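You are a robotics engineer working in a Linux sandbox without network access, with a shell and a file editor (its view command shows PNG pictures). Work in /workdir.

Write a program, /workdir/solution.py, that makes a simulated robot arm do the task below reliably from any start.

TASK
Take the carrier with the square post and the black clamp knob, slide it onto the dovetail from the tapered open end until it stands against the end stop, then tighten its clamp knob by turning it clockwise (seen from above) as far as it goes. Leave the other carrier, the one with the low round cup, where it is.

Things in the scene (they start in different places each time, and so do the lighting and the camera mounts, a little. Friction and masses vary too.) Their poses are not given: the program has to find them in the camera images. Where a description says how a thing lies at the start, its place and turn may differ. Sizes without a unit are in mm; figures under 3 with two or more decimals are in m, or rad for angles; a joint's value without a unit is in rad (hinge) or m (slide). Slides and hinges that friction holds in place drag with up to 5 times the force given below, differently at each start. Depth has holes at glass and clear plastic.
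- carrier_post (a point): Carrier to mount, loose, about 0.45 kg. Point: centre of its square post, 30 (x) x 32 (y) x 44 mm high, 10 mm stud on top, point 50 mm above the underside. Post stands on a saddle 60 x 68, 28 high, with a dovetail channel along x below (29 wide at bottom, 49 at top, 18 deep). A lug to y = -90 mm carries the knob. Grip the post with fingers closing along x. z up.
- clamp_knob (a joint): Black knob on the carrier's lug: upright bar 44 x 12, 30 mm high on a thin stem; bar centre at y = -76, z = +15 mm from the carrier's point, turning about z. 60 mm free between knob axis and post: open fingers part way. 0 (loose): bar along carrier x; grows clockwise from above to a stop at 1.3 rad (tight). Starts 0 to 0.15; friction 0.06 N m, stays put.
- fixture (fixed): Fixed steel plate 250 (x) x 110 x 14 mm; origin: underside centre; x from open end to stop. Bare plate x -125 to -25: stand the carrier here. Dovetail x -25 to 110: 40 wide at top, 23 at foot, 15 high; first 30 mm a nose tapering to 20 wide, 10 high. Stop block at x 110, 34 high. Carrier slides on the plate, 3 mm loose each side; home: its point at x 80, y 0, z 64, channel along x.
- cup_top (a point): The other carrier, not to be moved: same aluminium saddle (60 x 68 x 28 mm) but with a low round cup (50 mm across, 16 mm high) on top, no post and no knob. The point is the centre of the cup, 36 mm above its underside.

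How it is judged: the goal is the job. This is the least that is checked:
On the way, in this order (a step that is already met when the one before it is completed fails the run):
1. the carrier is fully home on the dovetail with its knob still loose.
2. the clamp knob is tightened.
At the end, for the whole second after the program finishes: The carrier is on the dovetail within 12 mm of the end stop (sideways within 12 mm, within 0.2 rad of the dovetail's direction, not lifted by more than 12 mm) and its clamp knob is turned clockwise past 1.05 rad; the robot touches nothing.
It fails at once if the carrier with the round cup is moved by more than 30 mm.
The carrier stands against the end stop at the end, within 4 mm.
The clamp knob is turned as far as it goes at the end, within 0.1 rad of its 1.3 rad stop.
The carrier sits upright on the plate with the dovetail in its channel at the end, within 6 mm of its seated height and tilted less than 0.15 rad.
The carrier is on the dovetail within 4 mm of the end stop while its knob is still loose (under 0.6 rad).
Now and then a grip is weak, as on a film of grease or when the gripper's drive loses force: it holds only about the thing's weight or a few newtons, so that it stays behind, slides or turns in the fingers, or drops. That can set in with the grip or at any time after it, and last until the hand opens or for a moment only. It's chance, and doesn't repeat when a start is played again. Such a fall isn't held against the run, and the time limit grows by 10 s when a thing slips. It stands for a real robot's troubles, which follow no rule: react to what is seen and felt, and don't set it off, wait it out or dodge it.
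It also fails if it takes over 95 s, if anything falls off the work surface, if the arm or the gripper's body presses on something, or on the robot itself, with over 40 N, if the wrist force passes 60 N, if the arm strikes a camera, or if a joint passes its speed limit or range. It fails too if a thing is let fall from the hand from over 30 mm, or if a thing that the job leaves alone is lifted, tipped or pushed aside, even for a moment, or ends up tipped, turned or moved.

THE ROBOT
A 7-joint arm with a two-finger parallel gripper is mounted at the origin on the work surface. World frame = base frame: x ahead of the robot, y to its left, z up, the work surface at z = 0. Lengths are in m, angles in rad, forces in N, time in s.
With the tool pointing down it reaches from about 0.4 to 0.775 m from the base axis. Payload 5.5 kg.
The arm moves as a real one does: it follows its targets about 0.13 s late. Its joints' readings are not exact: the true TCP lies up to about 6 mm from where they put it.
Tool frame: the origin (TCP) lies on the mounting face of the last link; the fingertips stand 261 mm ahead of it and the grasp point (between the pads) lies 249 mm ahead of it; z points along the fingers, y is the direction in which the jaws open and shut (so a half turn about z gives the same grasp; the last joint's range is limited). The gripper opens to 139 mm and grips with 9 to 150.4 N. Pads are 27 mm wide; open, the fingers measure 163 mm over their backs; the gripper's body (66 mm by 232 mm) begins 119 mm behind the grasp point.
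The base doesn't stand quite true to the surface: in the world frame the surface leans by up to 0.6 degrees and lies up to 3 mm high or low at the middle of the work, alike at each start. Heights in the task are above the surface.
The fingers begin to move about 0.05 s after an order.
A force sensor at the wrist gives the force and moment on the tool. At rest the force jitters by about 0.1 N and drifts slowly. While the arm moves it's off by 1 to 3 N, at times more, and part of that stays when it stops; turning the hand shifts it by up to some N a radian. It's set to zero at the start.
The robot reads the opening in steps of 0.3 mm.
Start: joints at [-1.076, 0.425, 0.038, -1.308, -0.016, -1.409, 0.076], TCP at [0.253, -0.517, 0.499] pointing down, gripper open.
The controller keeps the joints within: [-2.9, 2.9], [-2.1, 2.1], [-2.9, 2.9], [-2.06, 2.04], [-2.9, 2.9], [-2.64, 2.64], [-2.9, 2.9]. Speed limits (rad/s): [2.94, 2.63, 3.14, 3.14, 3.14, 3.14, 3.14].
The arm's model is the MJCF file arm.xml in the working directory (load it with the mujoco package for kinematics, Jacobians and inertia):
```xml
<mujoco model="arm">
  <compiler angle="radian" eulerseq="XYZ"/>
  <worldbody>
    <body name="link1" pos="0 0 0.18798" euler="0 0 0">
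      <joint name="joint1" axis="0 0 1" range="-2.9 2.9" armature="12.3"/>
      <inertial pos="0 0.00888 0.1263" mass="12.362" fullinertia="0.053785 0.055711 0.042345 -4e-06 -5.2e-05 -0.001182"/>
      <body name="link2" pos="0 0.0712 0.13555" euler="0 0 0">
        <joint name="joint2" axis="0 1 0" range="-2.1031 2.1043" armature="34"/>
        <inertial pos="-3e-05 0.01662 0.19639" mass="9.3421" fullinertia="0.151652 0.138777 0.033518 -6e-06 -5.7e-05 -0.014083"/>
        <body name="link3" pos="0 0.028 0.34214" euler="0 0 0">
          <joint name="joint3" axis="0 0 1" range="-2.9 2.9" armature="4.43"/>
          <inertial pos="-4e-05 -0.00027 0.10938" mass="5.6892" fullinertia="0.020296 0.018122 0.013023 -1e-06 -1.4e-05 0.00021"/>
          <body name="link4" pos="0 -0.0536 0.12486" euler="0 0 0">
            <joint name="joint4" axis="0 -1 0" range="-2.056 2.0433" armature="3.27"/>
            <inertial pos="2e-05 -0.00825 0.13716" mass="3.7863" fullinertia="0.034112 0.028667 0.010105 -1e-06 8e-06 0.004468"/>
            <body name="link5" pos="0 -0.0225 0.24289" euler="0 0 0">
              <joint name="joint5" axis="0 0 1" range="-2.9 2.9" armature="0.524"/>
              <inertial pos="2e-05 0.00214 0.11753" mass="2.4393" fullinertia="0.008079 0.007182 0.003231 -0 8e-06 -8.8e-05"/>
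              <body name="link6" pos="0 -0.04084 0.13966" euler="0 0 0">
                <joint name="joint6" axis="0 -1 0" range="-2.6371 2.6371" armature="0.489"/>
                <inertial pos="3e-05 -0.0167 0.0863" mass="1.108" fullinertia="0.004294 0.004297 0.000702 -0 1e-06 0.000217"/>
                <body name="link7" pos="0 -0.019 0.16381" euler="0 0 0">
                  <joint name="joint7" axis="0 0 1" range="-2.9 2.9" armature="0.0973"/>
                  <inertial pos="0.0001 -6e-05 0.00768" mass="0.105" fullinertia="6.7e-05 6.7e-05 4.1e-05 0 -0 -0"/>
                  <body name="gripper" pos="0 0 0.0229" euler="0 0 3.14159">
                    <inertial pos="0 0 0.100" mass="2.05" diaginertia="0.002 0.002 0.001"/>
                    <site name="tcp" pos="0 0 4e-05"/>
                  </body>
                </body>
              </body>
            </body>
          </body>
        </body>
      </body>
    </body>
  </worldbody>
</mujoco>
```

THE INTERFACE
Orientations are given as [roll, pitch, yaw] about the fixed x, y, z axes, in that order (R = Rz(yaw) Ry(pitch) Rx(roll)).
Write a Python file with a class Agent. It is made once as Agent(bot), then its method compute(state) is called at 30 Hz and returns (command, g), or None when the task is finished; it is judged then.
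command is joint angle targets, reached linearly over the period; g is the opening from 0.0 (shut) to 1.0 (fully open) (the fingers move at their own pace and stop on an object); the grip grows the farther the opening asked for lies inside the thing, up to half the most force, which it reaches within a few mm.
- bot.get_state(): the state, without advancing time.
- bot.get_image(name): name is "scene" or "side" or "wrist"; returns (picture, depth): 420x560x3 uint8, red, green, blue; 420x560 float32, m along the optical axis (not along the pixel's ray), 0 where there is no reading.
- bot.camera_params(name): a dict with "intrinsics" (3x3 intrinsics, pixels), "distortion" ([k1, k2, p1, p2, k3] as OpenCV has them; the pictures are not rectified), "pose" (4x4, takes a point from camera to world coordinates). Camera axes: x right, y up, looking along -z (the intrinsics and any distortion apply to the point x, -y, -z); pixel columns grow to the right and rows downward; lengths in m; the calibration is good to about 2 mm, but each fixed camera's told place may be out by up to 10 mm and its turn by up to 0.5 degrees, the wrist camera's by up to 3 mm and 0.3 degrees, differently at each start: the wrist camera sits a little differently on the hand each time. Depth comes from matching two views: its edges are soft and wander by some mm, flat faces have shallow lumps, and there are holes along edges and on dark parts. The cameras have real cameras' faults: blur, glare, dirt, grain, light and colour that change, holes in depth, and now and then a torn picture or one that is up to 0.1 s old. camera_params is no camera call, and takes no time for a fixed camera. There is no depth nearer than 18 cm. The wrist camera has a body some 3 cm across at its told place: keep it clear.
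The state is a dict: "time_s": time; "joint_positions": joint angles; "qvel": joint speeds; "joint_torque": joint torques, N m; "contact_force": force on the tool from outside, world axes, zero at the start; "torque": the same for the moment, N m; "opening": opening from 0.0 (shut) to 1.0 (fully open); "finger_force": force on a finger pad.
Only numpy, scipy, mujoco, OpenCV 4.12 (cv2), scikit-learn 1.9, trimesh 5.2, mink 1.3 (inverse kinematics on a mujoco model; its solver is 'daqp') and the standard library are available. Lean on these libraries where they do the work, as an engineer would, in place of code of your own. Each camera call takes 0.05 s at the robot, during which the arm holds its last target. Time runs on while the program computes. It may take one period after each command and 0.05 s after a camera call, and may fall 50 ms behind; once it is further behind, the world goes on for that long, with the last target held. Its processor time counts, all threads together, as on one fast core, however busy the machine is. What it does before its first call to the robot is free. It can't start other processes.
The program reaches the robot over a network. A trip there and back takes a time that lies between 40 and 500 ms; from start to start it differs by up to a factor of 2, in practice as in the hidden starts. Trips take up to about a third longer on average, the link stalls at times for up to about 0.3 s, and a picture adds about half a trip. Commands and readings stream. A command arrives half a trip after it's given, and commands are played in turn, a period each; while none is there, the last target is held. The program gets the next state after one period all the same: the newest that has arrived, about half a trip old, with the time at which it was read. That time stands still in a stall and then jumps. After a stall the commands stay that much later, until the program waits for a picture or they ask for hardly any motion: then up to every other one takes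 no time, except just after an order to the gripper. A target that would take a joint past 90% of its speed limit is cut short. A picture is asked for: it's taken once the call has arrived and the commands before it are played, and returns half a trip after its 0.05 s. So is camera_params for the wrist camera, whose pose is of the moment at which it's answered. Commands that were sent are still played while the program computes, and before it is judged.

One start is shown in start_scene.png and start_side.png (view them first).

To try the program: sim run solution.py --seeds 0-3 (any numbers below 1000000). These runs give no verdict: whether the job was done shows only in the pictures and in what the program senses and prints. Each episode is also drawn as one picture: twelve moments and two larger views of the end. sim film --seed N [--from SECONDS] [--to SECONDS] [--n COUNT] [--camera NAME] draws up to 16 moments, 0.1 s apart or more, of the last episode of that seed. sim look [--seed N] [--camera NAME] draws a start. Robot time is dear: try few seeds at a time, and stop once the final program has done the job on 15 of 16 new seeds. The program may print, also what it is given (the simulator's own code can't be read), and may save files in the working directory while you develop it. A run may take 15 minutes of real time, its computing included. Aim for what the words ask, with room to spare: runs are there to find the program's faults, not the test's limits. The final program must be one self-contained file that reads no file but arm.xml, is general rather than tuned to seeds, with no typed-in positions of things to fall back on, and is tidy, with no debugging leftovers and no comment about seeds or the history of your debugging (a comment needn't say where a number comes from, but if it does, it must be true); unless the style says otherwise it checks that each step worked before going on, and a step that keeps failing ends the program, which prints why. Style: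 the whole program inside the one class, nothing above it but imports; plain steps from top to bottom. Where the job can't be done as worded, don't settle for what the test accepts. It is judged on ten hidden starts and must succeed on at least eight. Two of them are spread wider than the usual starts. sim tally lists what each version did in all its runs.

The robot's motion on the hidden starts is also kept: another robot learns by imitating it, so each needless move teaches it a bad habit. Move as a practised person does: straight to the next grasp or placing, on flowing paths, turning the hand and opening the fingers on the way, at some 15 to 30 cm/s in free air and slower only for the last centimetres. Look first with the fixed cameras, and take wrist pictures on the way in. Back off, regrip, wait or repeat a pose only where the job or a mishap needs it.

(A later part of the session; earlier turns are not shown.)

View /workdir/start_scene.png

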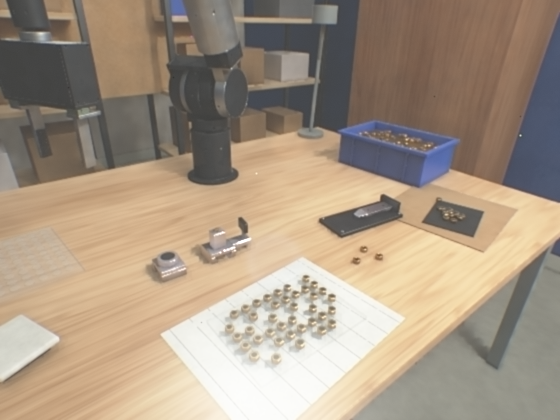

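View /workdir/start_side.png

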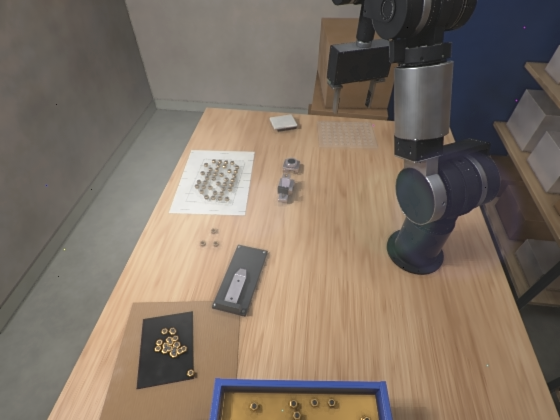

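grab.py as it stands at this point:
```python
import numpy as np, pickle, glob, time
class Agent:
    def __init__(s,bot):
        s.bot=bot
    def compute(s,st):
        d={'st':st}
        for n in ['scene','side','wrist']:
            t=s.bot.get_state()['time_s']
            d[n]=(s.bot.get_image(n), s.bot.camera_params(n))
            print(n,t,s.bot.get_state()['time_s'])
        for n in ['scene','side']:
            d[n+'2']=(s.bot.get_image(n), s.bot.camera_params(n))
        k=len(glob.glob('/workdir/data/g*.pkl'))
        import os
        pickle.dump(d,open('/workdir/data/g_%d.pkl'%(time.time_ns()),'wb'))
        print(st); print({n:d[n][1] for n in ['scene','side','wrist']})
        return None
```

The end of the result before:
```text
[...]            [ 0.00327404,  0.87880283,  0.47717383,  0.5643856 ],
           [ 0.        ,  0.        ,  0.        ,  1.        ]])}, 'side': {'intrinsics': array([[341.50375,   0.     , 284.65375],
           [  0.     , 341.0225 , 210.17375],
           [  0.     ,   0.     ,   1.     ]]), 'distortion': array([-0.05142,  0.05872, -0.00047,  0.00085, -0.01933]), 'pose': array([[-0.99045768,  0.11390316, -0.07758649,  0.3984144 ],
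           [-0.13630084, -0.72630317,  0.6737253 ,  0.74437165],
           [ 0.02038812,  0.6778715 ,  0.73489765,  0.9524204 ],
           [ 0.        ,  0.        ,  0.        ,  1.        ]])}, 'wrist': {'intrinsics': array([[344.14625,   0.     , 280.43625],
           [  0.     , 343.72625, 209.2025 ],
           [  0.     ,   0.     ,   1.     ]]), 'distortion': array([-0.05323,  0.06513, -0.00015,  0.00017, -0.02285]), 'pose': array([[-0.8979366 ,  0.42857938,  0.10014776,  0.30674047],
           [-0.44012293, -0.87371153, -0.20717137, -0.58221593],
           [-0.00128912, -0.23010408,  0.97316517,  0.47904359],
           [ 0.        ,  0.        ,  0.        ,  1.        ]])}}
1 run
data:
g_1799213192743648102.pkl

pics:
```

```bash
cd /workdir; sim run grab.py --seeds 1-11 | grep -E "seed|wrist [0-9]"; ls data pics; cat > v.py <<'E'
import pickle,glob,cv2,numpy as np
fs=sorted(glob.glob('data/g_*.pkl'))
for n in ['scene','side']:
    ims=[pickle.load(open(f,'rb'))[n][0][0][:,:,::-1] for f in fs]
    cv2.imwrite(f'{n}_all.png',np.vstack([np.hstack(ims[i:i+3]) for i in range(0,12,3)]))
E
python v.py
```

```text
seed 1: ran (4.81 s)
    wrist 1.0417 2.0583
seed 2: ran (4.57 s)
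    wrist 0.9917 1.9333
seed 3: ran (4.85 s)
    wrist 1.0583 2.0833
seed 4: ran (3.48 s)
    wrist 0.6667 1.2833
seed 5: ran (4.39 s)
    wrist 0.9417 1.8167
seed 6: ran (4.48 s)
    wrist 0.9667 1.8833
seed 7: ran (3.48 s)
    wrist 0.6667 1.3083
seed 8: ran (3.89 s)
    wrist 0.7917 1.5333
seed 9: ran (4.43 s)
    wrist 0.95 1.85
seed 10: ran (4.59 s)
    wrist 1.0 1.9333
seed 11: ran (4.38 s)
    wrist 0.925 1.8083
data:
g_1799213192743648102.pkl
g_1799213204123597151.pkl
g_1799213204666566060.pkl
g_1799213204753855432.pkl
g_1799213205202092303.pkl
g_1799213209914111433.pkl
g_1799213210592860529.pkl
g_1799213211484144496.pkl
g_1799213211493030552.pkl
g_1799213215394078233.pkl
g_1799213216265884236.pkl
g_1799213216615848377.pkl

pics:
```

View /workdir/scene_all.png

View /workdir/side_all.png

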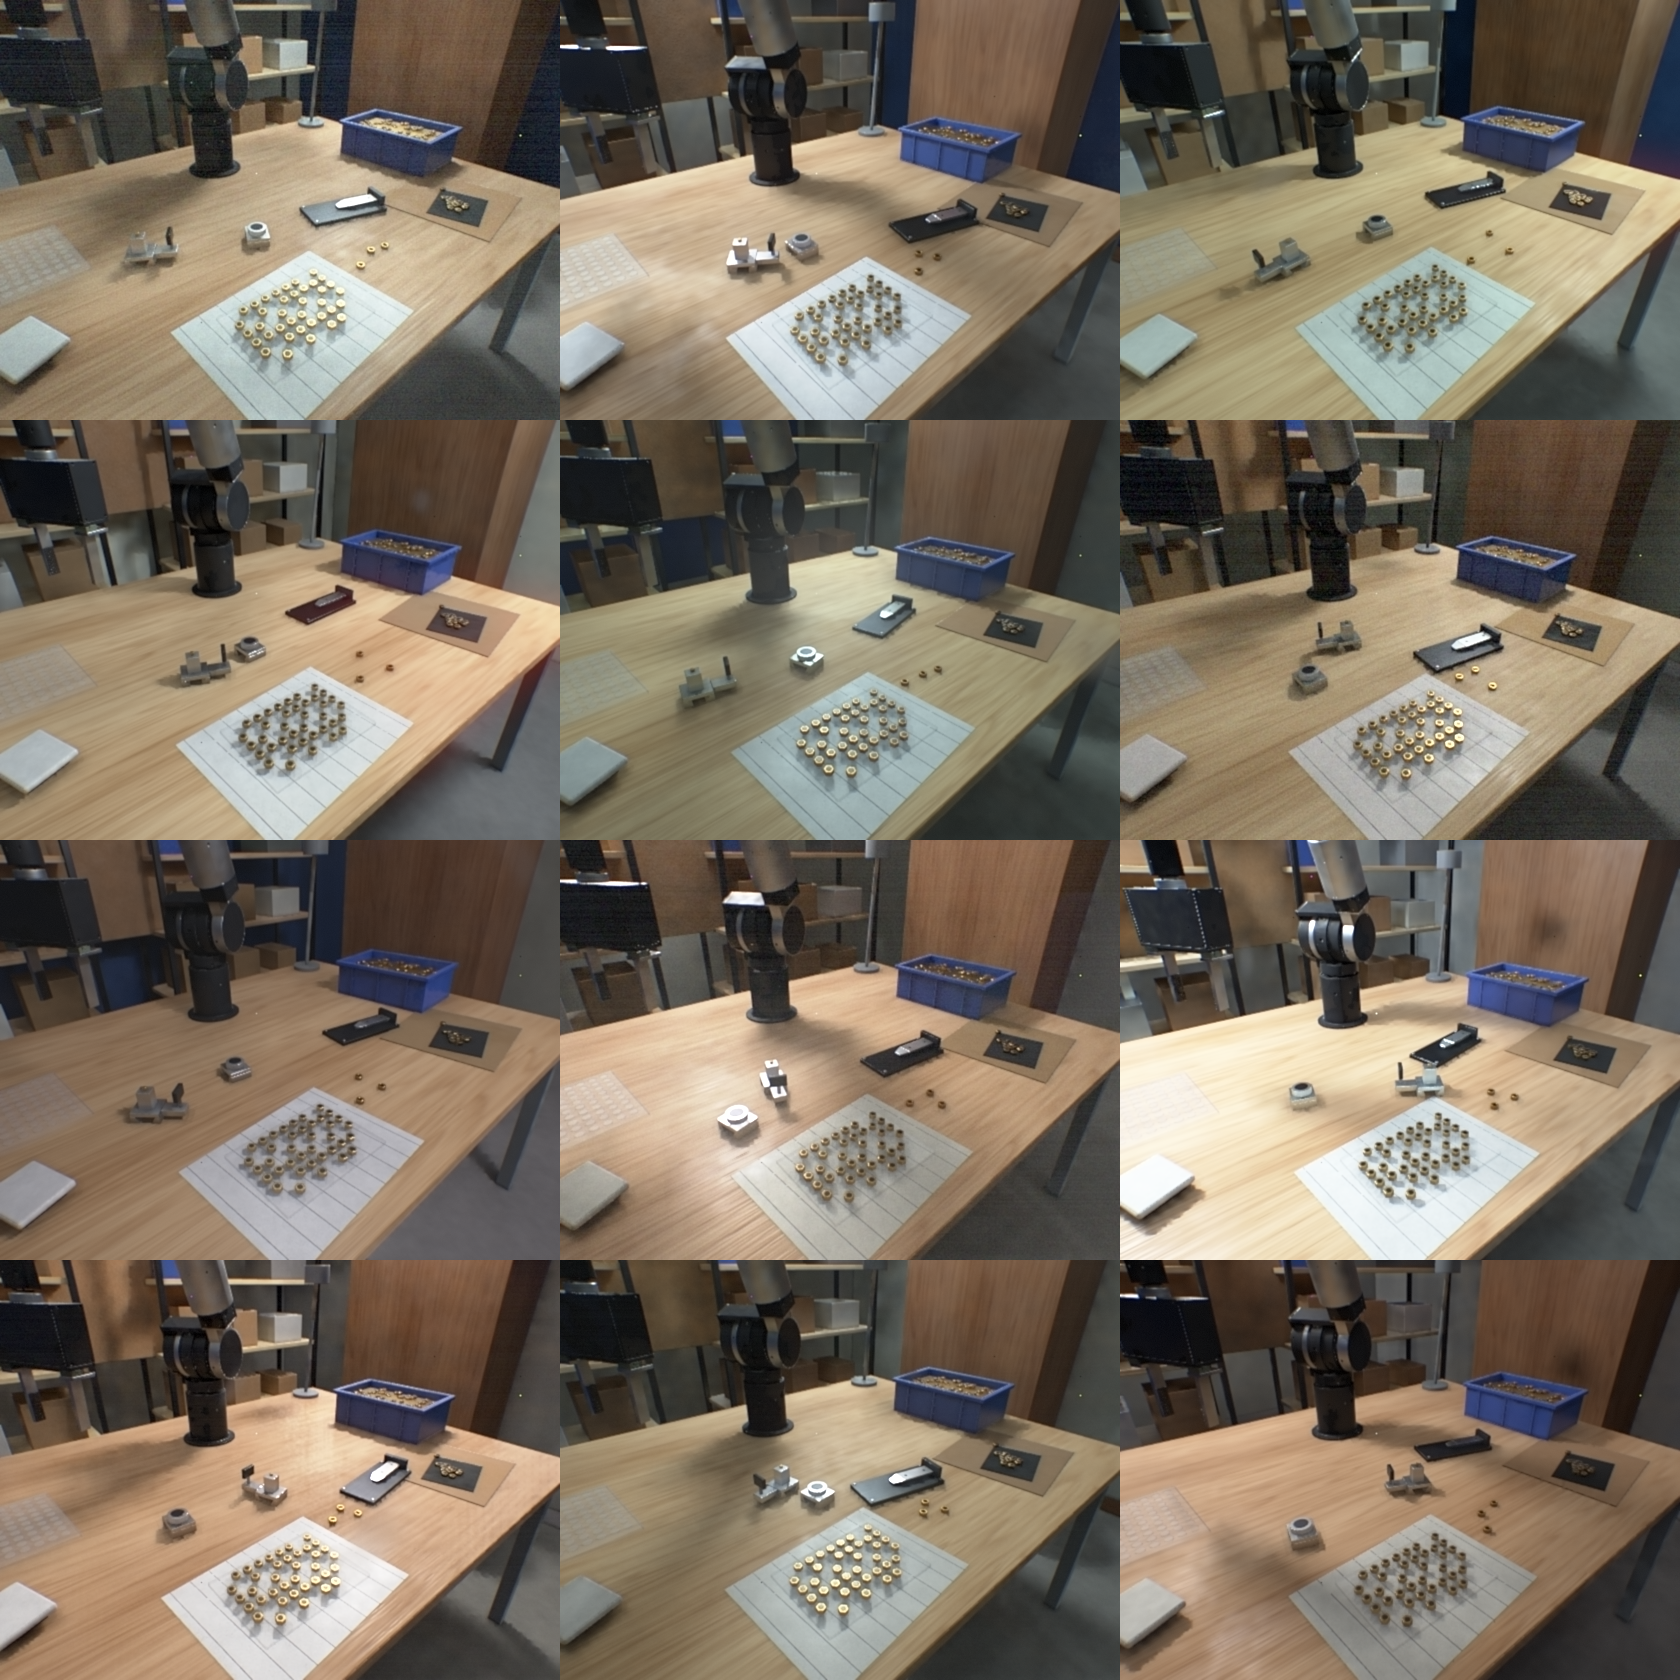

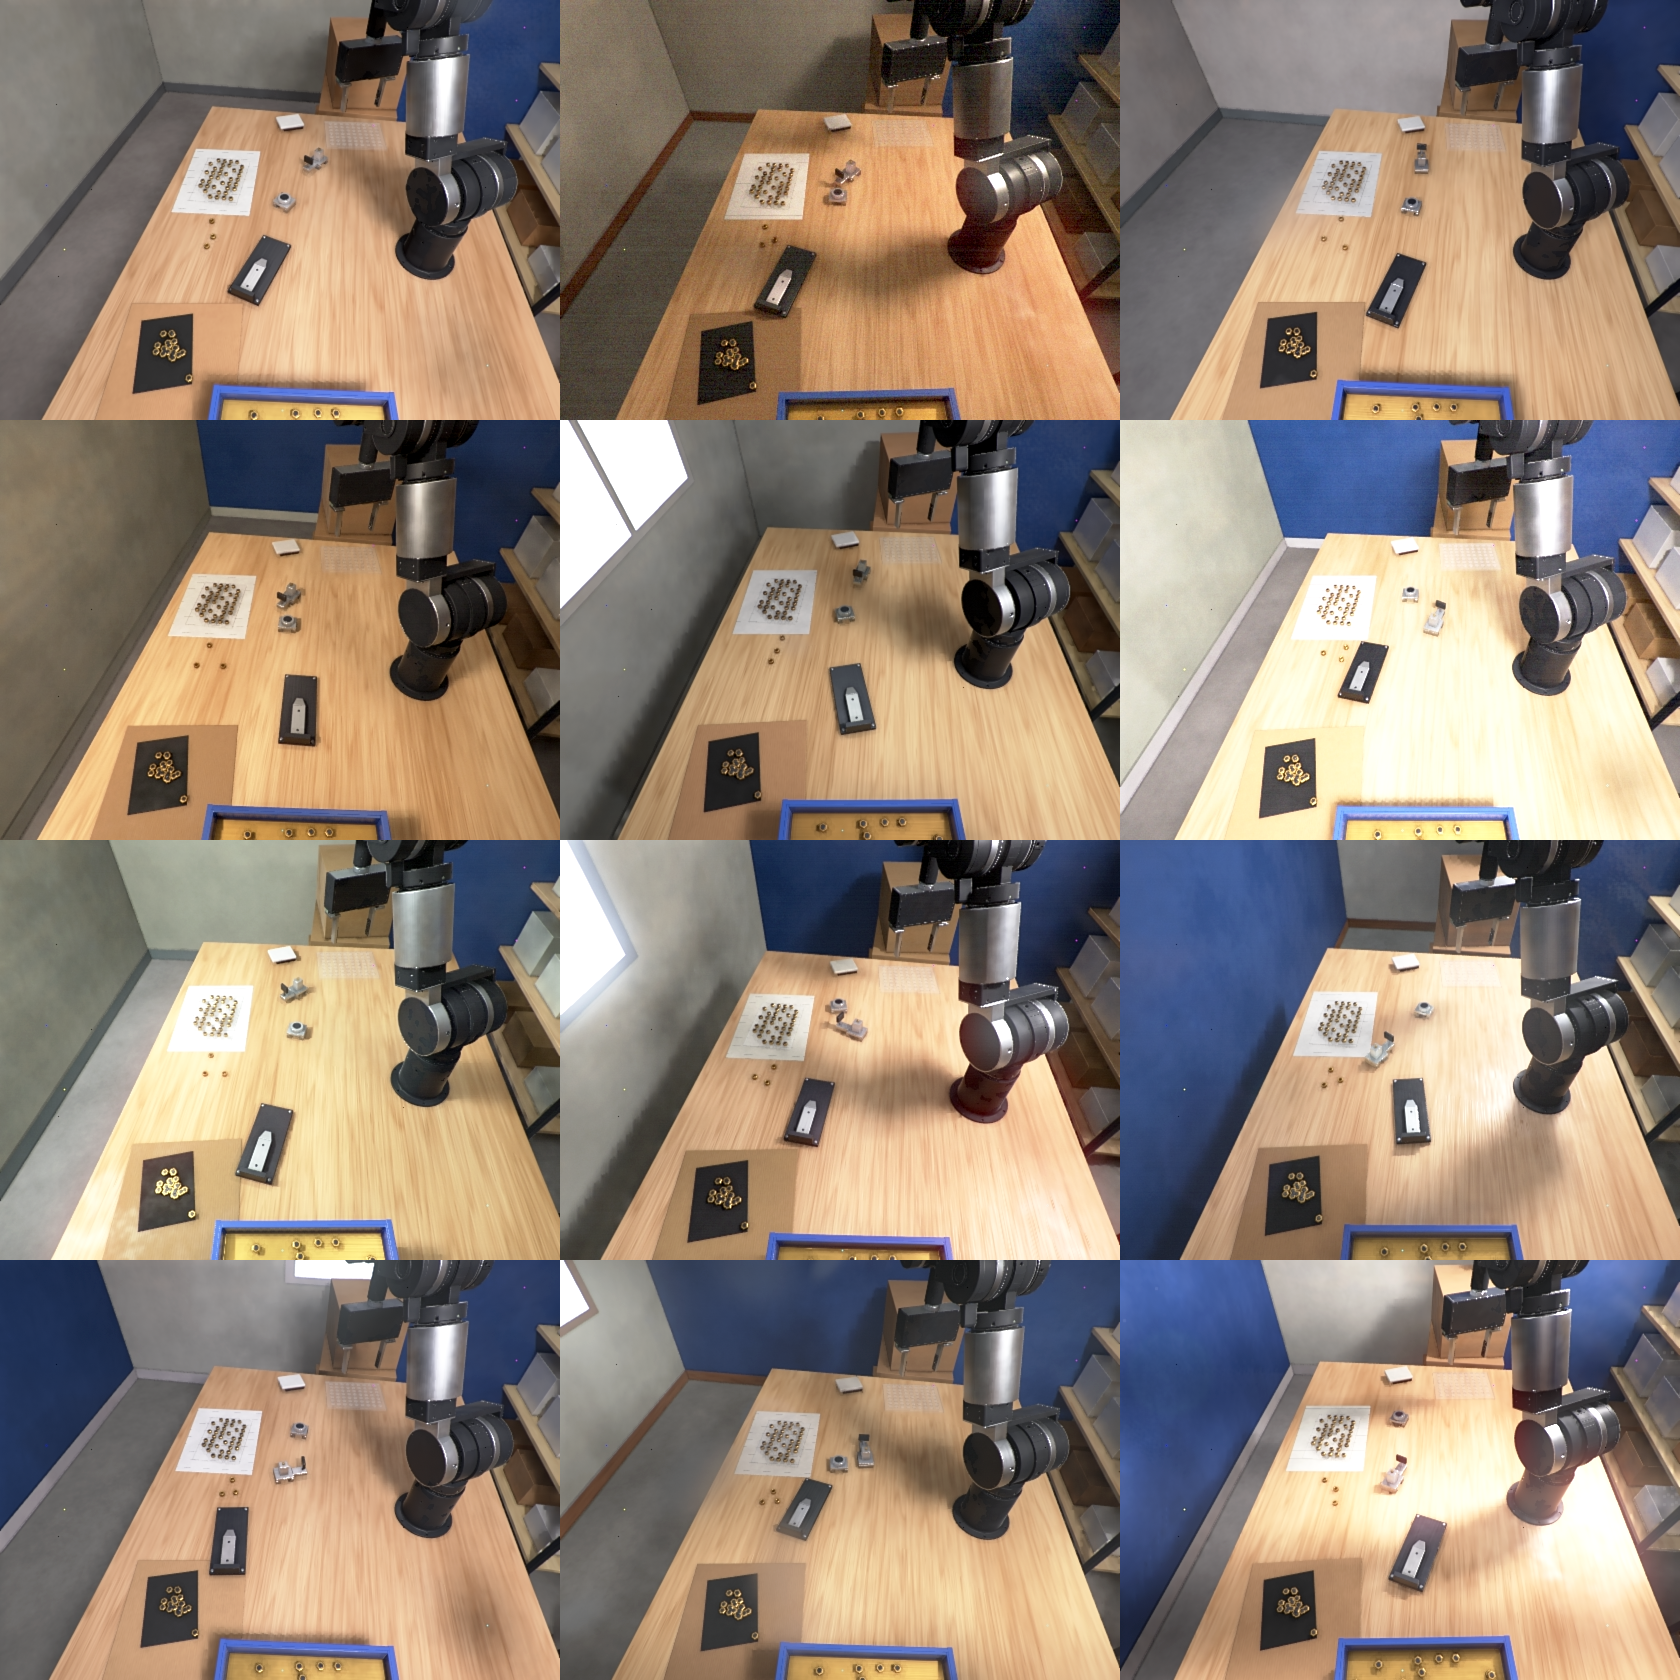

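```bash
cd /workdir; cat > u.py <<'E'
import pickle,glob,cv2,numpy as np
def rays(p):
    u,v=np.meshgrid(np.arange(560.),np.arange(420.))
    n=cv2.undistortPoints(np.stack([u,v],-1).reshape(-1,1,2),p['intrinsics'],p['distortion']).reshape(420,560,2)
    return np.dstack([n[...,0],-n[...,1],-np.ones((420,560))])
def cloud(d,p):
    T=p['pose']; return (rays(p)*d[...,None])@T[:3,:3].T+T[:3,3]
def hv(P,d,lo=-.01,hi=.09):
    im=cv2.applyColorMap(np.clip((P[...,2]-lo)/(hi-lo)*255,0,255).astype(np.uint8),cv2.COLORMAP_TURBO); im[d==0]=0; return im
E
cat > v.py <<'E'
from u import *
fs=sorted(glob.glob('data/g_*.pkl'))
rows=[]
for f in fs[:4]:
    D=pickle.load(open(f,'rb')); r=[]
    for n,sl in [('scene',np.s_[150:310,100:430]),('side',np.s_[130:340,200:360])]:
        (im,d),p=D[n]; P=cloud(d,p)
        a=im[sl][:,:,::-1]; b=hv(P,d)[sl]
        x=np.vstack([a,b]) if n=='scene' else np.hstack([a,b])
        r.append(cv2.resize(x,None,fx=480/x.shape[0],fy=480/x.shape[0],interpolation=cv2.INTER_NEAREST))
    rows.append(np.hstack(r))
cv2.imwrite('o.png',np.vstack(rows))
(im,d),p=D['wrist']; cv2.imwrite('o2.png',np.hstack([im[:,:,::-1],hv(cloud(d,p),d,-.01,.3)]))
import mujoco
m=mujoco.MjModel.from_xml_path('arm.xml'); dd=mujoco.MjData(m)
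for f in fs[:5]:
    D=pickle.load(open(f,'rb'))
    dd.qpos[:]=D['st']['joint_positions']; mujoco.mj_forward(m,dd)
    T=np.eye(4); T[:3,:3]=dd.site_xmat[0].reshape(3,3); T[:3,3]=dd.site_xpos[0]
    print(np.round(np.linalg.inv(T)@D['wrist'][1]['pose'],4))
print(T)
E
python v.py
```

View /workdir/o.png

View /workdir/o2.png

```text
[[ 9.000e-04  9.732e-01  2.301e-01  8.280e-02]
 [ 1.000e+00 -1.100e-03  9.000e-04 -1.970e-02]
 [ 1.100e-03  2.300e-01 -9.732e-01  2.030e-02]
 [ 0.000e+00  0.000e+00  0.000e+00  1.000e+00]]
[[ 9.000e-04  9.732e-01  2.301e-01  8.280e-02]
 [ 1.000e+00 -1.100e-03  9.000e-04 -1.970e-02]
 [ 1.100e-03  2.301e-01 -9.732e-01  2.030e-02]
 [ 0.000e+00  0.000e+00  0.000e+00  1.000e+00]]
[[ 9.000e-04  9.732e-01  2.301e-01  8.280e-02]
 [ 1.000e+00 -1.100e-03  9.000e-04 -1.970e-02]
 [ 1.100e-03  2.301e-01 -9.732e-01  2.030e-02]
 [ 0.000e+00  0.000e+00  0.000e+00  1.000e+00]]
[[ 9.000e-04  9.732e-01  2.301e-01  8.280e-02]
 [ 1.000e+00 -1.100e-03  9.000e-04 -1.970e-02]
 [ 1.100e-03  2.301e-01 -9.732e-01  2.030e-02]
 [ 0.000e+00  0.000e+00  0.000e+00  1.000e+00]]
[[ 9.000e-04  9.732e-01  2.301e-01  8.280e-02]
 [ 1.000e+00 -1.100e-03  9.000e-04 -1.970e-02]
 [ 1.100e-03  2.301e-01 -9.732e-01  2.030e-02]
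 [ 0.000e+00  0.000e+00  0.000e+00  1.000e+00]]
[[ 4.39306524e-01 -8.98337219e-01  1.37893763e-04  2.52643062e-01]
 [-8.98337228e-01 -4.39306509e-01  1.28444046e-04 -5.16522513e-01]
 [-5.48084389e-05 -1.80301408e-04 -9.99999982e-01  4.99371830e-01]
 [ 0.00000000e+00  0.00000000e+00  0.00000000e+00  1.00000000e+00]]
```

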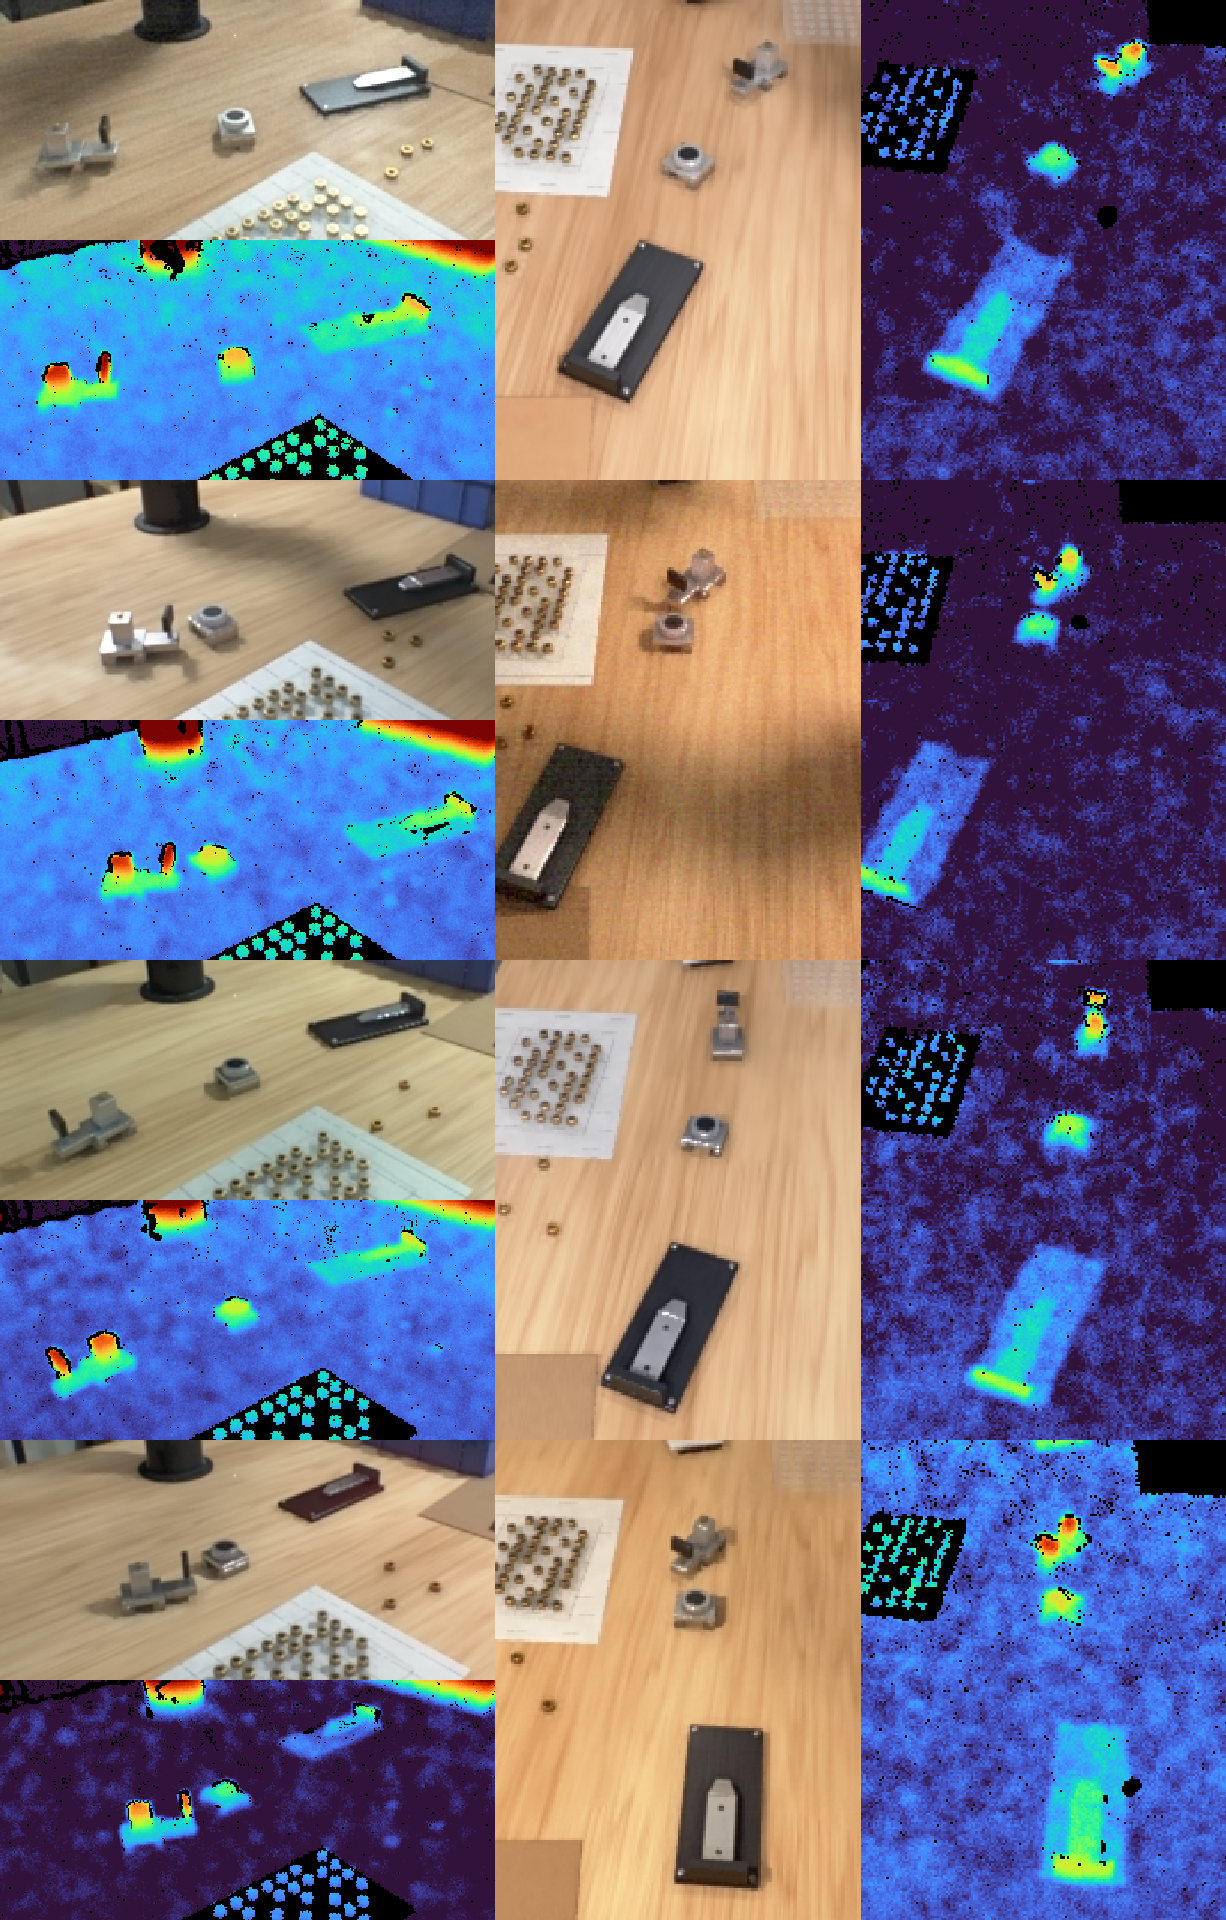

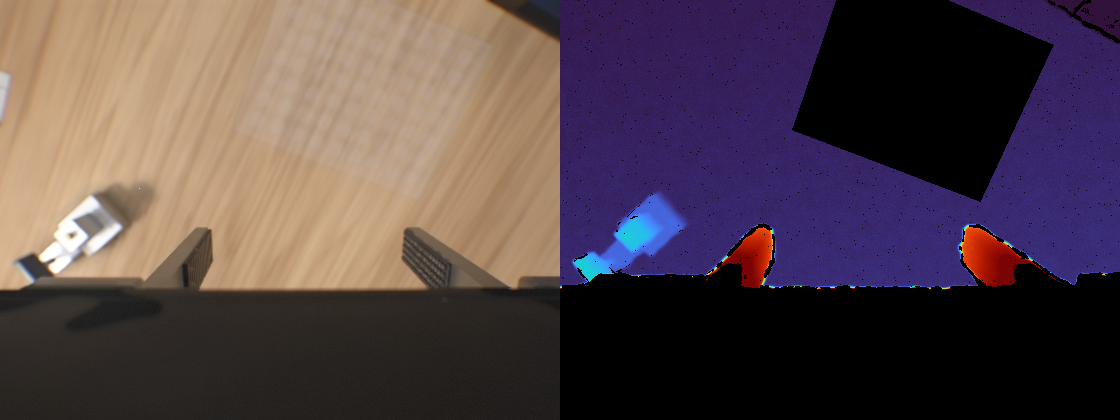

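```bash
cd /workdir; cat > c.py <<'E'
from u import *
import time
from scipy import ndimage
CAR=[(-30,30,-34,34,28),(-15,15,-16,16,72),(-15,15,-90,-34,28),(-22,22,-82,-70,80)]
FIX=[(-125,125,-55,55,14),(-25,5,-15,15,26),(5,110,-20,20,29),(110,124,-40,40,48)]
CUP=[(-30,30,-34,34,28),(-20,20,-20,20,44)]
C=.004
def hmap(d,p):
    P=cloud(d,p)[d>0]
    r=np.hypot(P[:,0],P[:,1]); P=P[(r>.25)&(r<.95)&(P[:,0]>0)&(abs(P[:,1])<.8)&(P[:,2]<.2)&(P[:,2]>-.05)]
    A=np.c_[P[:,:2],np.ones(len(P))]; a=A[::7]; z=P[::7,2]; k=abs(z-np.median(z))<.02
    for t in (.01,.006,.005,.005):
        c=np.linalg.lstsq(a[k],z[k],rcond=None)[0]; k=abs(z-a@c)<t
    h=P[:,2]-A@c
    H=np.full((250,400),-1,np.float32)
    np.maximum.at(H,((P[:,0]/C).astype(int),((P[:,1]+.8)/C).astype(int)),h.astype(np.float32))
    return H,c
def search(H,boxes,margin=.016):
    V=(H>-.5).astype(np.float32); Hh=np.clip(H,0,.12)*V
    R=max(np.hypot(max(abs(b[0]),abs(b[1])),max(abs(b[2]),abs(b[3]))) for b in boxes)/1000+margin
    n=int(R/C); g=np.arange(-n,n+1)*C; X,Y=np.meshgrid(g,g,indexing='ij'); res=[]
    for yaw in np.arange(0,2*np.pi,np.pi/24):
        x=(np.cos(yaw)*X+np.sin(yaw)*Y)*1000; y=(-np.sin(yaw)*X+np.cos(yaw)*Y)*1000
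        T=np.zeros_like(x,np.float32)
        for b in boxes: T=np.maximum(T,((x>b[0])&(x<b[1])&(y>b[2])&(y<b[3]))*np.float32(b[4]/1000))
        T=cv2.GaussianBlur(T,(0,0),.8)
        M=cv2.dilate((T>.005).astype(np.float32),np.ones((7,7)))
        f=lambda a,b:cv2.filter2D(a,-1,b,borderType=cv2.BORDER_CONSTANT)
        ht=f(Hh,T); tt=f(V,T*T); hh=f(Hh*Hh,M)
        err=hh-2*ht+tt
        S=1-(err+.1*(T*T).sum()*.3)/(tt+.1*(T*T).sum()*.3)
        i,j=np.unravel_index(S.argmax(),S.shape); res.append((S[i,j],(i+.5)*C,(j+.5)*C-.8,yaw))
    res=np.array(sorted(res,reverse=True)); b=res[0]
    o=res[np.hypot(res[:,1]-b[1],res[:,2]-b[2])>.04]; o2=res[np.cos(res[:,3]-b[3])<.7]
    return np.round(np.r_[b,o[0,0] if len(o) else 0,o2[0,0]],3)
if __name__=='__main__':
  ims=[]
  for f in sorted(glob.glob('data/g_*.pkl')):
    D=pickle.load(open(f,'rb'));print()
    for n in ['scene','side']:
        (im,d),p=D[n]; H,c=hmap(d,p); t=time.process_time()
        print(n[:4],search(H,CAR),search(H,FIX),search(H,CUP)[:3],round(time.process_time()-t,2),np.round(c,3))
        ims.append(cv2.resize(cv2.applyColorMap(np.clip((H[80:200,100:320]+.01)*2550,0,255).astype(np.uint8),cv2.COLORMAP_TURBO),None,fx=3,fy=3,interpolation=0))
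  cv2.imwrite('o.png',np.vstack([np.hstack(ims[i:i+2]) for i in range(0,8,2)]))
E
python c.py
```

View /workdir/o.png

```text

scen [ 0.831  0.51  -0.166  4.058  0.788  0.788] [0.85  0.542 0.142 1.309 0.735 0.735] [ 0.886  0.506 -0.166] 2.35 [-0.009  0.009  0.016]
side [ 0.661  0.506 -0.158  0.262  0.659  0.659] [0.892 0.546 0.138 1.309 0.657 0.657] [ 0.878  0.51  -0.166] 2.36 [-0.008  0.008 -0.005]

scen [ 0.762  0.506 -0.21   4.189  0.758  0.758] [0.86  0.634 0.174 1.309 0.739 0.739] [ 0.859  0.506 -0.206] 2.28 [-0.008  0.004  0.011]
side [ 0.741  0.47  -0.358  2.618  0.678  0.733] [0.914 0.642 0.17  1.309 0.653 0.653] [ 0.844  0.514 -0.214] 2.16 [-0.005  0.008 -0.008]

scen [ 0.784  0.478 -0.402  0.131  0.753  0.753] [0.851 0.482 0.206 1.309 0.744 0.744] [ 0.856  0.486 -0.154] 2.15 [-0.003  0.011  0.005]
side [ 0.737  0.486 -0.402  0.131  0.639  0.624] [0.912 0.498 0.214 1.309 0.65  0.65 ] [ 0.817  0.502 -0.146] 2.07 [ 0.007  0.008 -0.01 ]

scen [ 0.847  0.486 -0.35   2.749  0.737  0.737] [0.814 0.386 0.186 1.571 0.739 0.739] [ 0.869  0.478 -0.174] 2.1 [-0.001  0.    -0.009]
side [ 0.701  0.494 -0.358  2.749  0.648  0.648] [0.872 0.398 0.186 1.571 0.667 0.667] [ 0.823  0.482 -0.182] 2.15 [ 0.001 -0.004  0.001]

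scen [ 0.769  0.458 -0.474  2.88   0.76   0.76 ] [0.83  0.45  0.166 1.833 0.739 0.739] [ 0.868  0.514 -0.198] 2.07 [-0.001  0.007 -0.001]
side [ 0.743  0.45  -0.47   6.152  0.708  0.731] [0.906 0.446 0.174 1.833 0.676 0.676] [ 0.857  0.502 -0.194] 2.1 [-0.005  0.002  0.002]

scen [ 0.77   0.502 -0.358  4.32   0.745  0.745] [0.87  0.614 0.054 1.44  0.737 0.737] [ 0.878  0.498 -0.358] 2.19 [-0.006 -0.     0.005]
side [ 0.756  0.386 -0.178  6.021  0.675  0.598] [0.891 0.618 0.058 1.44  0.671 0.671] [ 0.789  0.494 -0.354] 2.22 [ 0.     0.008 -0.004]

scen [ 0.801  0.45  -0.198  4.32   0.751  0.751] [0.831 0.506 0.274 1.44  0.737 0.737] [ 0.874  0.446 -0.198] 2.19 [-0.007  0.005  0.009]
side [ 0.731  0.466 -0.446  2.356  0.71   0.71 ] [0.905 0.506 0.274 1.44  0.683 0.683] [ 0.844  0.45  -0.194] 2.18 [-0.001  0.005  0.001]

scen [ 0.749  0.55  -0.414  4.32   0.678  0.678] [0.858 0.566 0.122 1.571 0.744 0.744] [ 0.889  0.55  -0.41 ] 2.16 [0.    0.004 0.003]
side [ 0.773  0.454 -0.25   1.047  0.705  0.702] [0.883 0.566 0.134 1.44  0.667 0.667] [ 0.805  0.542 -0.398] 2.14 [0.006 0.004 0.002]

scen [ 0.809  0.45  -0.37   4.32   0.78   0.78 ] [0.853 0.458 0.13  1.702 0.739 0.739] [ 0.86  0.45 -0.37] 2.2 [ 0.002 -0.003 -0.013]
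side [ 0.747  0.602 -0.098  5.629  0.704  0.688] [0.89  0.446 0.118 1.702 0.654 0.654] [ 0.802  0.438 -0.378] 2.21 [-0.004  0.     0.006]

scen [ 0.791  0.474 -0.354  4.451  0.774  0.654] [0.85  0.634 0.206 1.702 0.747 0.747] [ 0.859  0.474 -0.358] 2.22 [-0.     0.009  0.002]
side [ 0.807  0.518 -0.09   5.105  0.714  0.726] [0.902 0.646 0.214 1.702 0.664 0.664] [ 0.824  0.482 -0.346] 2.17 [-0.005  0.011 -0.008]

scen [ 0.78   0.546 -0.158  4.058  0.755  0.755] [0.837 0.626 0.058 1.309 0.739 0.739] [ 0.878  0.542 -0.158] 2.13 [0.001 0.007 0.004]
side [ 0.764  0.43  -0.194  0.131  0.645  0.643] [0.863 0.618 0.07  1.309 0.604 0.596] [ 0.827  0.534 -0.154] 2.13 [-0.006  0.01  -0.004]

scen [ 0.77   0.522 -0.402  4.32   0.756  0.756] [0.833 0.394 0.218 1.309 0.739 0.739] [ 0.884  0.518 -0.398] 2.1 [-0.007  0.001  0.003]
side [ 0.758  0.522 -0.03   6.021  0.684  0.611] [0.905 0.41  0.23  1.309 0.656 0.656] [ 0.794  0.53  -0.378] 2.11 [-0.     0.006  0.014]
```

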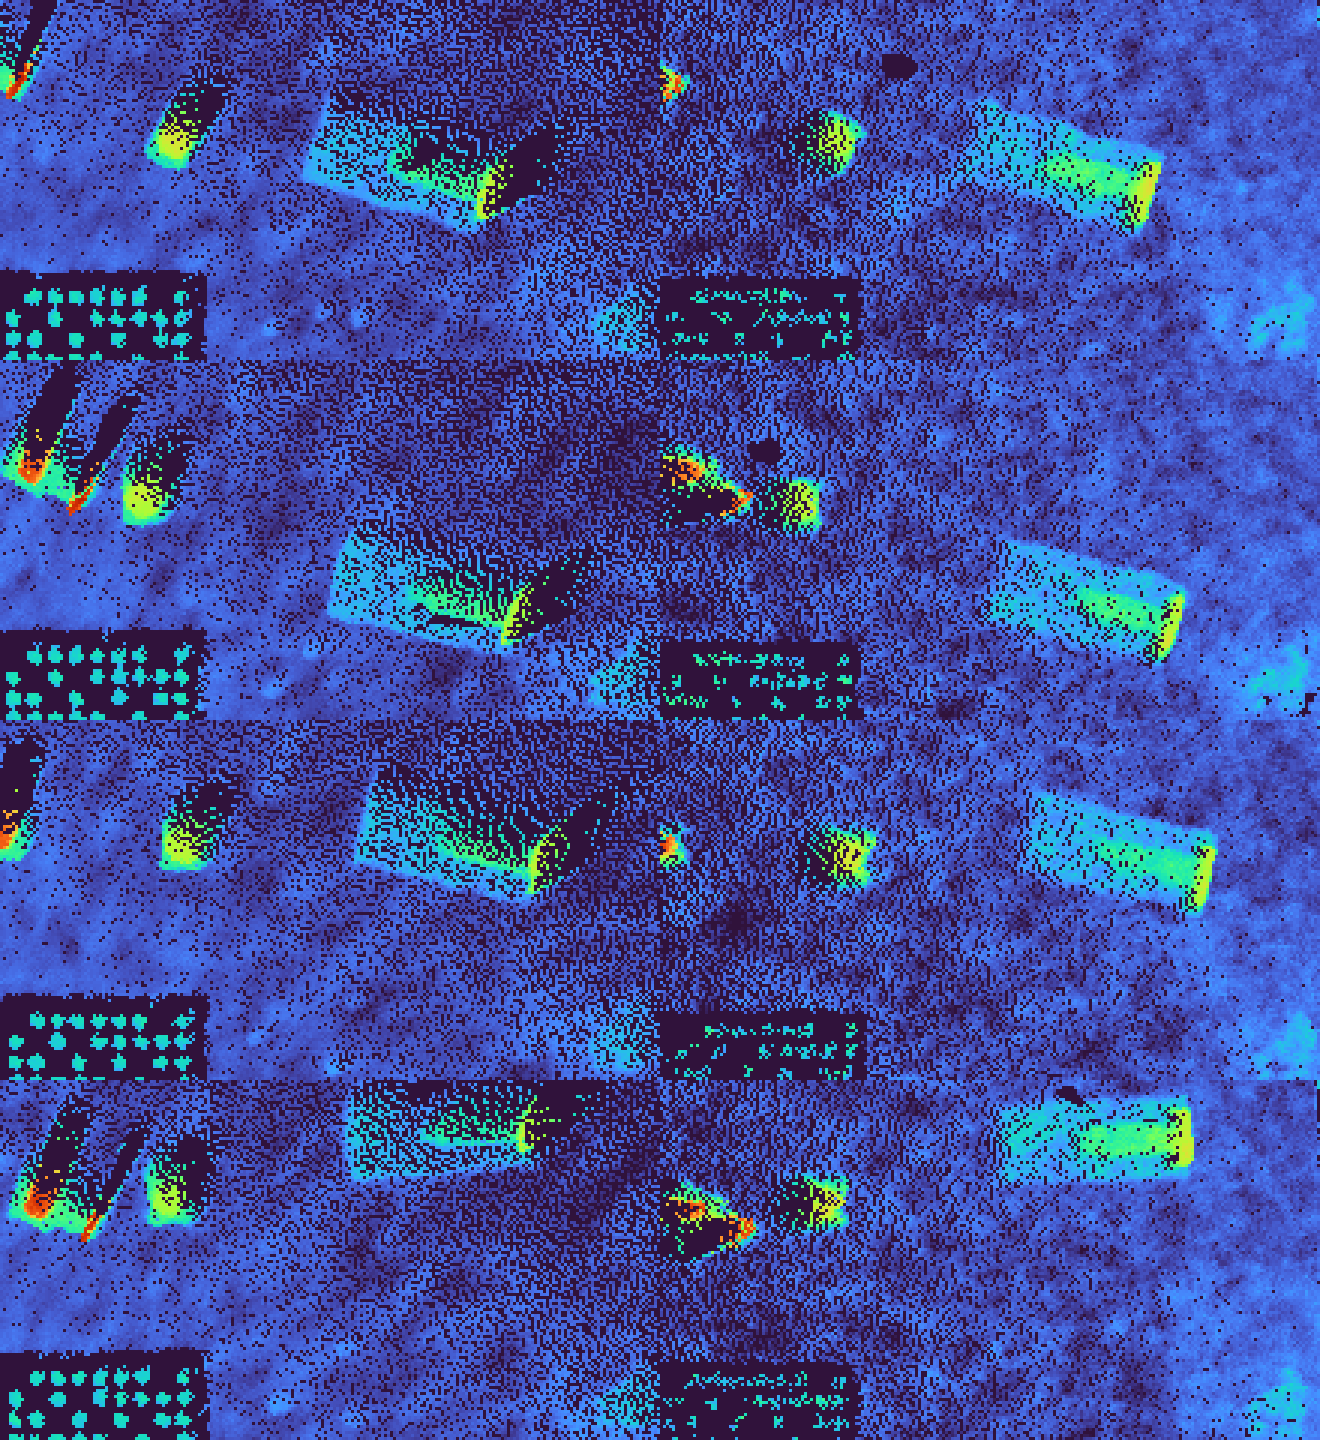

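```bash
cd /workdir; cat > c.py <<'E'
from u import *
import time
from scipy import ndimage, optimize
CAR=np.array([(-30,30,-34,34,0,28),(-15,15,-16,16,28,72),(-15,15,-90,-34,10,28),(-22,22,-82,-70,50,80)])/1e3
FIX=np.array([(-125,125,-55,55,0,14),(-25,5,-15,15,14,26),(5,110,-20,20,14,29),(110,124,-40,40,14,48)])/1e3
CUP=np.array([(-30,30,-34,34,0,28),(-22,22,-22,22,28,44)])/1e3
def view(im,d,p):
    T=p['pose']; R=rays(p)@T[:3,:3].T; o=T[:3,3].copy(); P=o+R*d[...,None]
    r=np.hypot(P[...,0],P[...,1]); work=(d>0)&(r>.25)&(r<.9)&(P[...,0]>0)
    Q=P[work&(abs(P[...,2])<.04)][::7]; A=np.c_[Q[:,:2],np.ones(len(Q))]; z=Q[:,2]; k=abs(z-np.median(z))<.02
    for t in (.01,.006,.005,.005):
        c=np.linalg.lstsq(A[k],z[k],rcond=None)[0]; k=abs(z-A@c)<t
    R[...,2]-=R[...,:2]@c[:2]; o[2]-=o[:2]@c[:2]+c[2]
    h=(o[2]+R[...,2]*d)*(d>0)
    return dict(o=o.astype('f4'),R=R.astype('f4'),h=h.astype('f4'),ok=d>0,work=work,P=P,im=im,p=p)
def rz(a): return np.array([[np.cos(a),-np.sin(a),0],[np.sin(a),np.cos(a),0],[0,0,1]],'f4')
def render(boxes,pose,o,R):
    M=rz(pose[2]); oo=(o-np.array([pose[0],pose[1],0]))@M; inv=(1/(M.T@R.reshape(-1,3).T+1e-9))
    lo=(boxes[:,::2]-oo).astype('f4')[:,:,None]*inv; hi=(boxes[:,1::2]-oo).astype('f4')[:,:,None]*inv
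    a=np.minimum(lo,hi).max(1); b=np.maximum(lo,hi).min(1)
    t=np.where(a<b,a,np.inf).min(0).reshape(R.shape[:2])
    return np.maximum(o[2]+t*R[...,2],0)
def gain(boxes,v,centre,rad):
    D=v['R'][::4,::4]; w=np.r_[centre,.03]-v['o']; dist=np.linalg.norm(w)
    cs=(D@w)/np.linalg.norm(D,axis=-1)/dist; i,j=np.nonzero(cs>np.cos(rad/dist))
    if len(i)==0: return lambda p:0
    st=max(1,int((np.ptp(j)*4)//50)); sl=np.s_[i.min()*4:i.max()*4+4:st,j.min()*4:j.max()*4+4:st]
    R=v['R'][sl].copy(); h=v['h'][sl]; ok=v['ok'][sl]; rho=lambda e:e*e/(e*e+.015**2)
    base=rho(h)
    def g(pose):
        m=cv2.GaussianBlur(render(boxes,pose,v['o'],R),(0,0),1.3/st)
        return ((base-rho(h-m))*ok).sum()/(rho(m).sum()+1)
    return g
def peaks(v,lo,hi):
    w=cv2.GaussianBlur(v['ok'].astype('f4'),(0,0),1.); s=cv2.GaussianBlur(v['h'],(0,0),1.)/(w+1e-3)*(w>.4)
    lab,n=ndimage.label(s>.025); tall=np.unique(lab[s>.1])
    k=(s==cv2.dilate(s,np.ones((9,9))))&(s>lo)&(s<hi)&~np.isin(lab,tall)&v['work']
    return v['P'][k][:,:2]
def locate(boxes,mark,lo,hi,rad,v):
    c=[]
    for s in peaks(v,lo,hi):
        g=gain(boxes,v,s,rad)
        for a in np.arange(0,6.28,np.pi/10):
            p=np.r_[s-rz(a)[:2,:2]@mark,a]; c.append((g(p),p,g))
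    c.sort(key=lambda x:-x[0]); out=[]
    for _,p,g in c[:4]:
        r=optimize.minimize(lambda x:-g(x*[.01,.01,.15]),p/[.01,.01,.15],method='Nelder-Mead',options=dict(initial_simplex=p/[.01,.01,.15]+np.r_[np.zeros((1,3)),np.eye(3)],xatol=.1,fatol=.01))
        out.append(np.r_[-r.fun,r.x*[.01,.01,.15]])
    out=np.array(sorted(out,key=lambda x:-x[0])); return out,len(c)//20
if __name__=='__main__':
  np.set_printoptions(precision=3,suppress=True,linewidth=200)
  for f in sorted(glob.glob('data/g_*.pkl')):
    D=pickle.load(open(f,'rb'));print()
    for n in ['scene','side']:
        (im,d),p=D[n]; v=view(im,d,p); t=time.process_time()
        a,na=locate(CAR,[0,0],.05,.095,.11,v); b,nb=locate(FIX,[.117,0],.032,.06,.26,v); c,nc=locate(CUP,[0,0],.032,.055,.07,v)
        print(n[:4],a[0],a[1:,0],na,b[0],nb,c[0],round(time.process_time()-t,2))
E
OMP_NUM_THREADS=1 python c.py
```

```text

scen [ 0.814  0.392 -0.443  2.625] [0.813 0.812 0.805] 2 [0.821 0.543 0.141 1.294] 8 [0.841 0.575 0.252 0.602] 0.14
side [ 0.757  0.399 -0.447  2.615] [0.753 0.752 0.314] 2 [0.81  0.542 0.136 1.267] 3 [ 0.796  0.552 -0.714  1.695] 0.08

scen [ 0.763  0.461 -0.357  2.586] [0.761 0.76  0.76 ] 2 [ 0.639  0.468 -0.807  0.822] 7 [ 0.789  0.526 -0.707  2.013] 0.15
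side [ 0.722  0.469 -0.362  2.58 ] [0.72  0.705 0.3  ] 1 [0.76  0.643 0.17  1.31 ] 3 [ 0.75   0.512 -0.217  1.448] 0.08

scen [ 0.808  0.473 -0.401  0.112] [0.807 0.807 0.806] 2 [0.858 0.481 0.204 1.304] 7 [ 0.796  0.563 -0.688  1.99 ] 0.14
side [ 0.644  0.488 -0.405  0.091] [0.643 0.45  0.439] 2 [0.76  0.501 0.212 1.34 ] 3 [ 0.929  0.501 -0.153  1.375] 0.08

scen [ 0.794  0.48  -0.347  2.663] [0.792 0.791 0.769] 2 [0.722 0.391 0.189 1.606] 5 [ 0.77   0.557 -0.692  1.979] 0.14
side [ 0.756  0.494 -0.36   2.755] [0.751 0.739 0.313] 2 [0.848 0.399 0.182 1.59 ] 3 [ 0.816  0.486 -0.185  1.771] 0.09

scen [ 0.727  0.456 -0.475  2.835] [0.725 0.72  0.72 ] 2 [0.834 0.449 0.173 1.85 ] 5 [0.884 0.413 0.284 0.907] 0.1
side [ 0.671  0.451 -0.47   2.922] [0.671 0.666 0.09 ] 2 [0.795 0.447 0.171 1.849] 4 [ 0.823  0.563 -0.701  1.742] 0.08

scen [ 0.764  0.387 -0.18  -0.351] [0.762 0.761 0.753] 2 [0.81  0.613 0.051 1.439] 6 [ 0.763  0.58  -0.728  1.924] 0.14
side [ 0.683  0.388 -0.178  5.95 ] [0.681 0.671 0.346] 2 [0.728 0.618 0.056 1.448] 7 [ 0.824  0.496 -0.36   1.627] 0.1

scen [ 0.822  0.454 -0.451  2.336] [0.821 0.82  0.817] 2 [0.775 0.503 0.273 1.437] 5 [0.863 0.521 0.386 2.173] 0.13
side [ 0.769  0.466 -0.453  2.427] [0.761 0.426 0.395] 2 [0.799 0.503 0.274 1.415] 4 [ 0.842  0.542 -0.723  1.778] 0.09

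scen [ 0.763  0.449 -0.261  1.202] [0.763 0.76  0.085] 2 [0.834 0.565 0.124 1.512] 7 [ 0.826  0.547 -0.408  1.704] 0.13
side [ 0.813  0.45  -0.256  1.198] [0.81  0.806 0.804] 2 [0.777 0.567 0.132 1.508] 5 [ 0.805  0.544 -0.401  1.838] 0.09

scen [ 0.736  0.604 -0.08   5.725] [0.735 0.712 0.409] 2 [0.821 0.455 0.134 1.682] 8 [ 0.801  0.581 -0.722  0.386] 0.16
side [ 0.678  0.602 -0.095  5.665] [0.676 0.675 0.362] 2 [0.84  0.451 0.117 1.738] 4 [ 0.787  0.562 -0.718  2.35 ] 0.08

scen [ 0.691  0.504 -0.093  5.096] [0.69  0.69  0.689] 2 [0.812 0.637 0.208 1.75 ] 7 [ 0.905  0.47  -0.353  1.479] 0.13
side [ 0.663  0.517 -0.089  5.024] [0.662 0.654 0.268] 2 [0.835 0.646 0.21  1.733] 5 [ 0.802  0.485 -0.354  3.258] 0.09

scen [ 0.677  0.439 -0.201  0.161] [0.675 0.675 0.675] 2 [0.844 0.628 0.057 1.375] 8 [ 0.739  0.538 -0.698  1.859] 0.13
side [ 0.65   0.43  -0.198  0.201] [0.645 0.36  0.249] 2 [0.836 0.621 0.066 1.378] 5 [0.5   0.624 0.112 3.055] 0.09

scen [ 0.67   0.507 -0.045  5.877] [0.668 0.667 0.659] 2 [ 0.658  0.496 -0.804  0.91 ] 7 [ 0.776  0.561 -0.702  0.396] 0.13
side [ 0.735  0.525 -0.029  5.925] [0.733 0.728 0.422] 2 [0.762 0.409 0.229 1.311] 4 [ 0.788  0.528 -0.386  2.846] 0.1
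```

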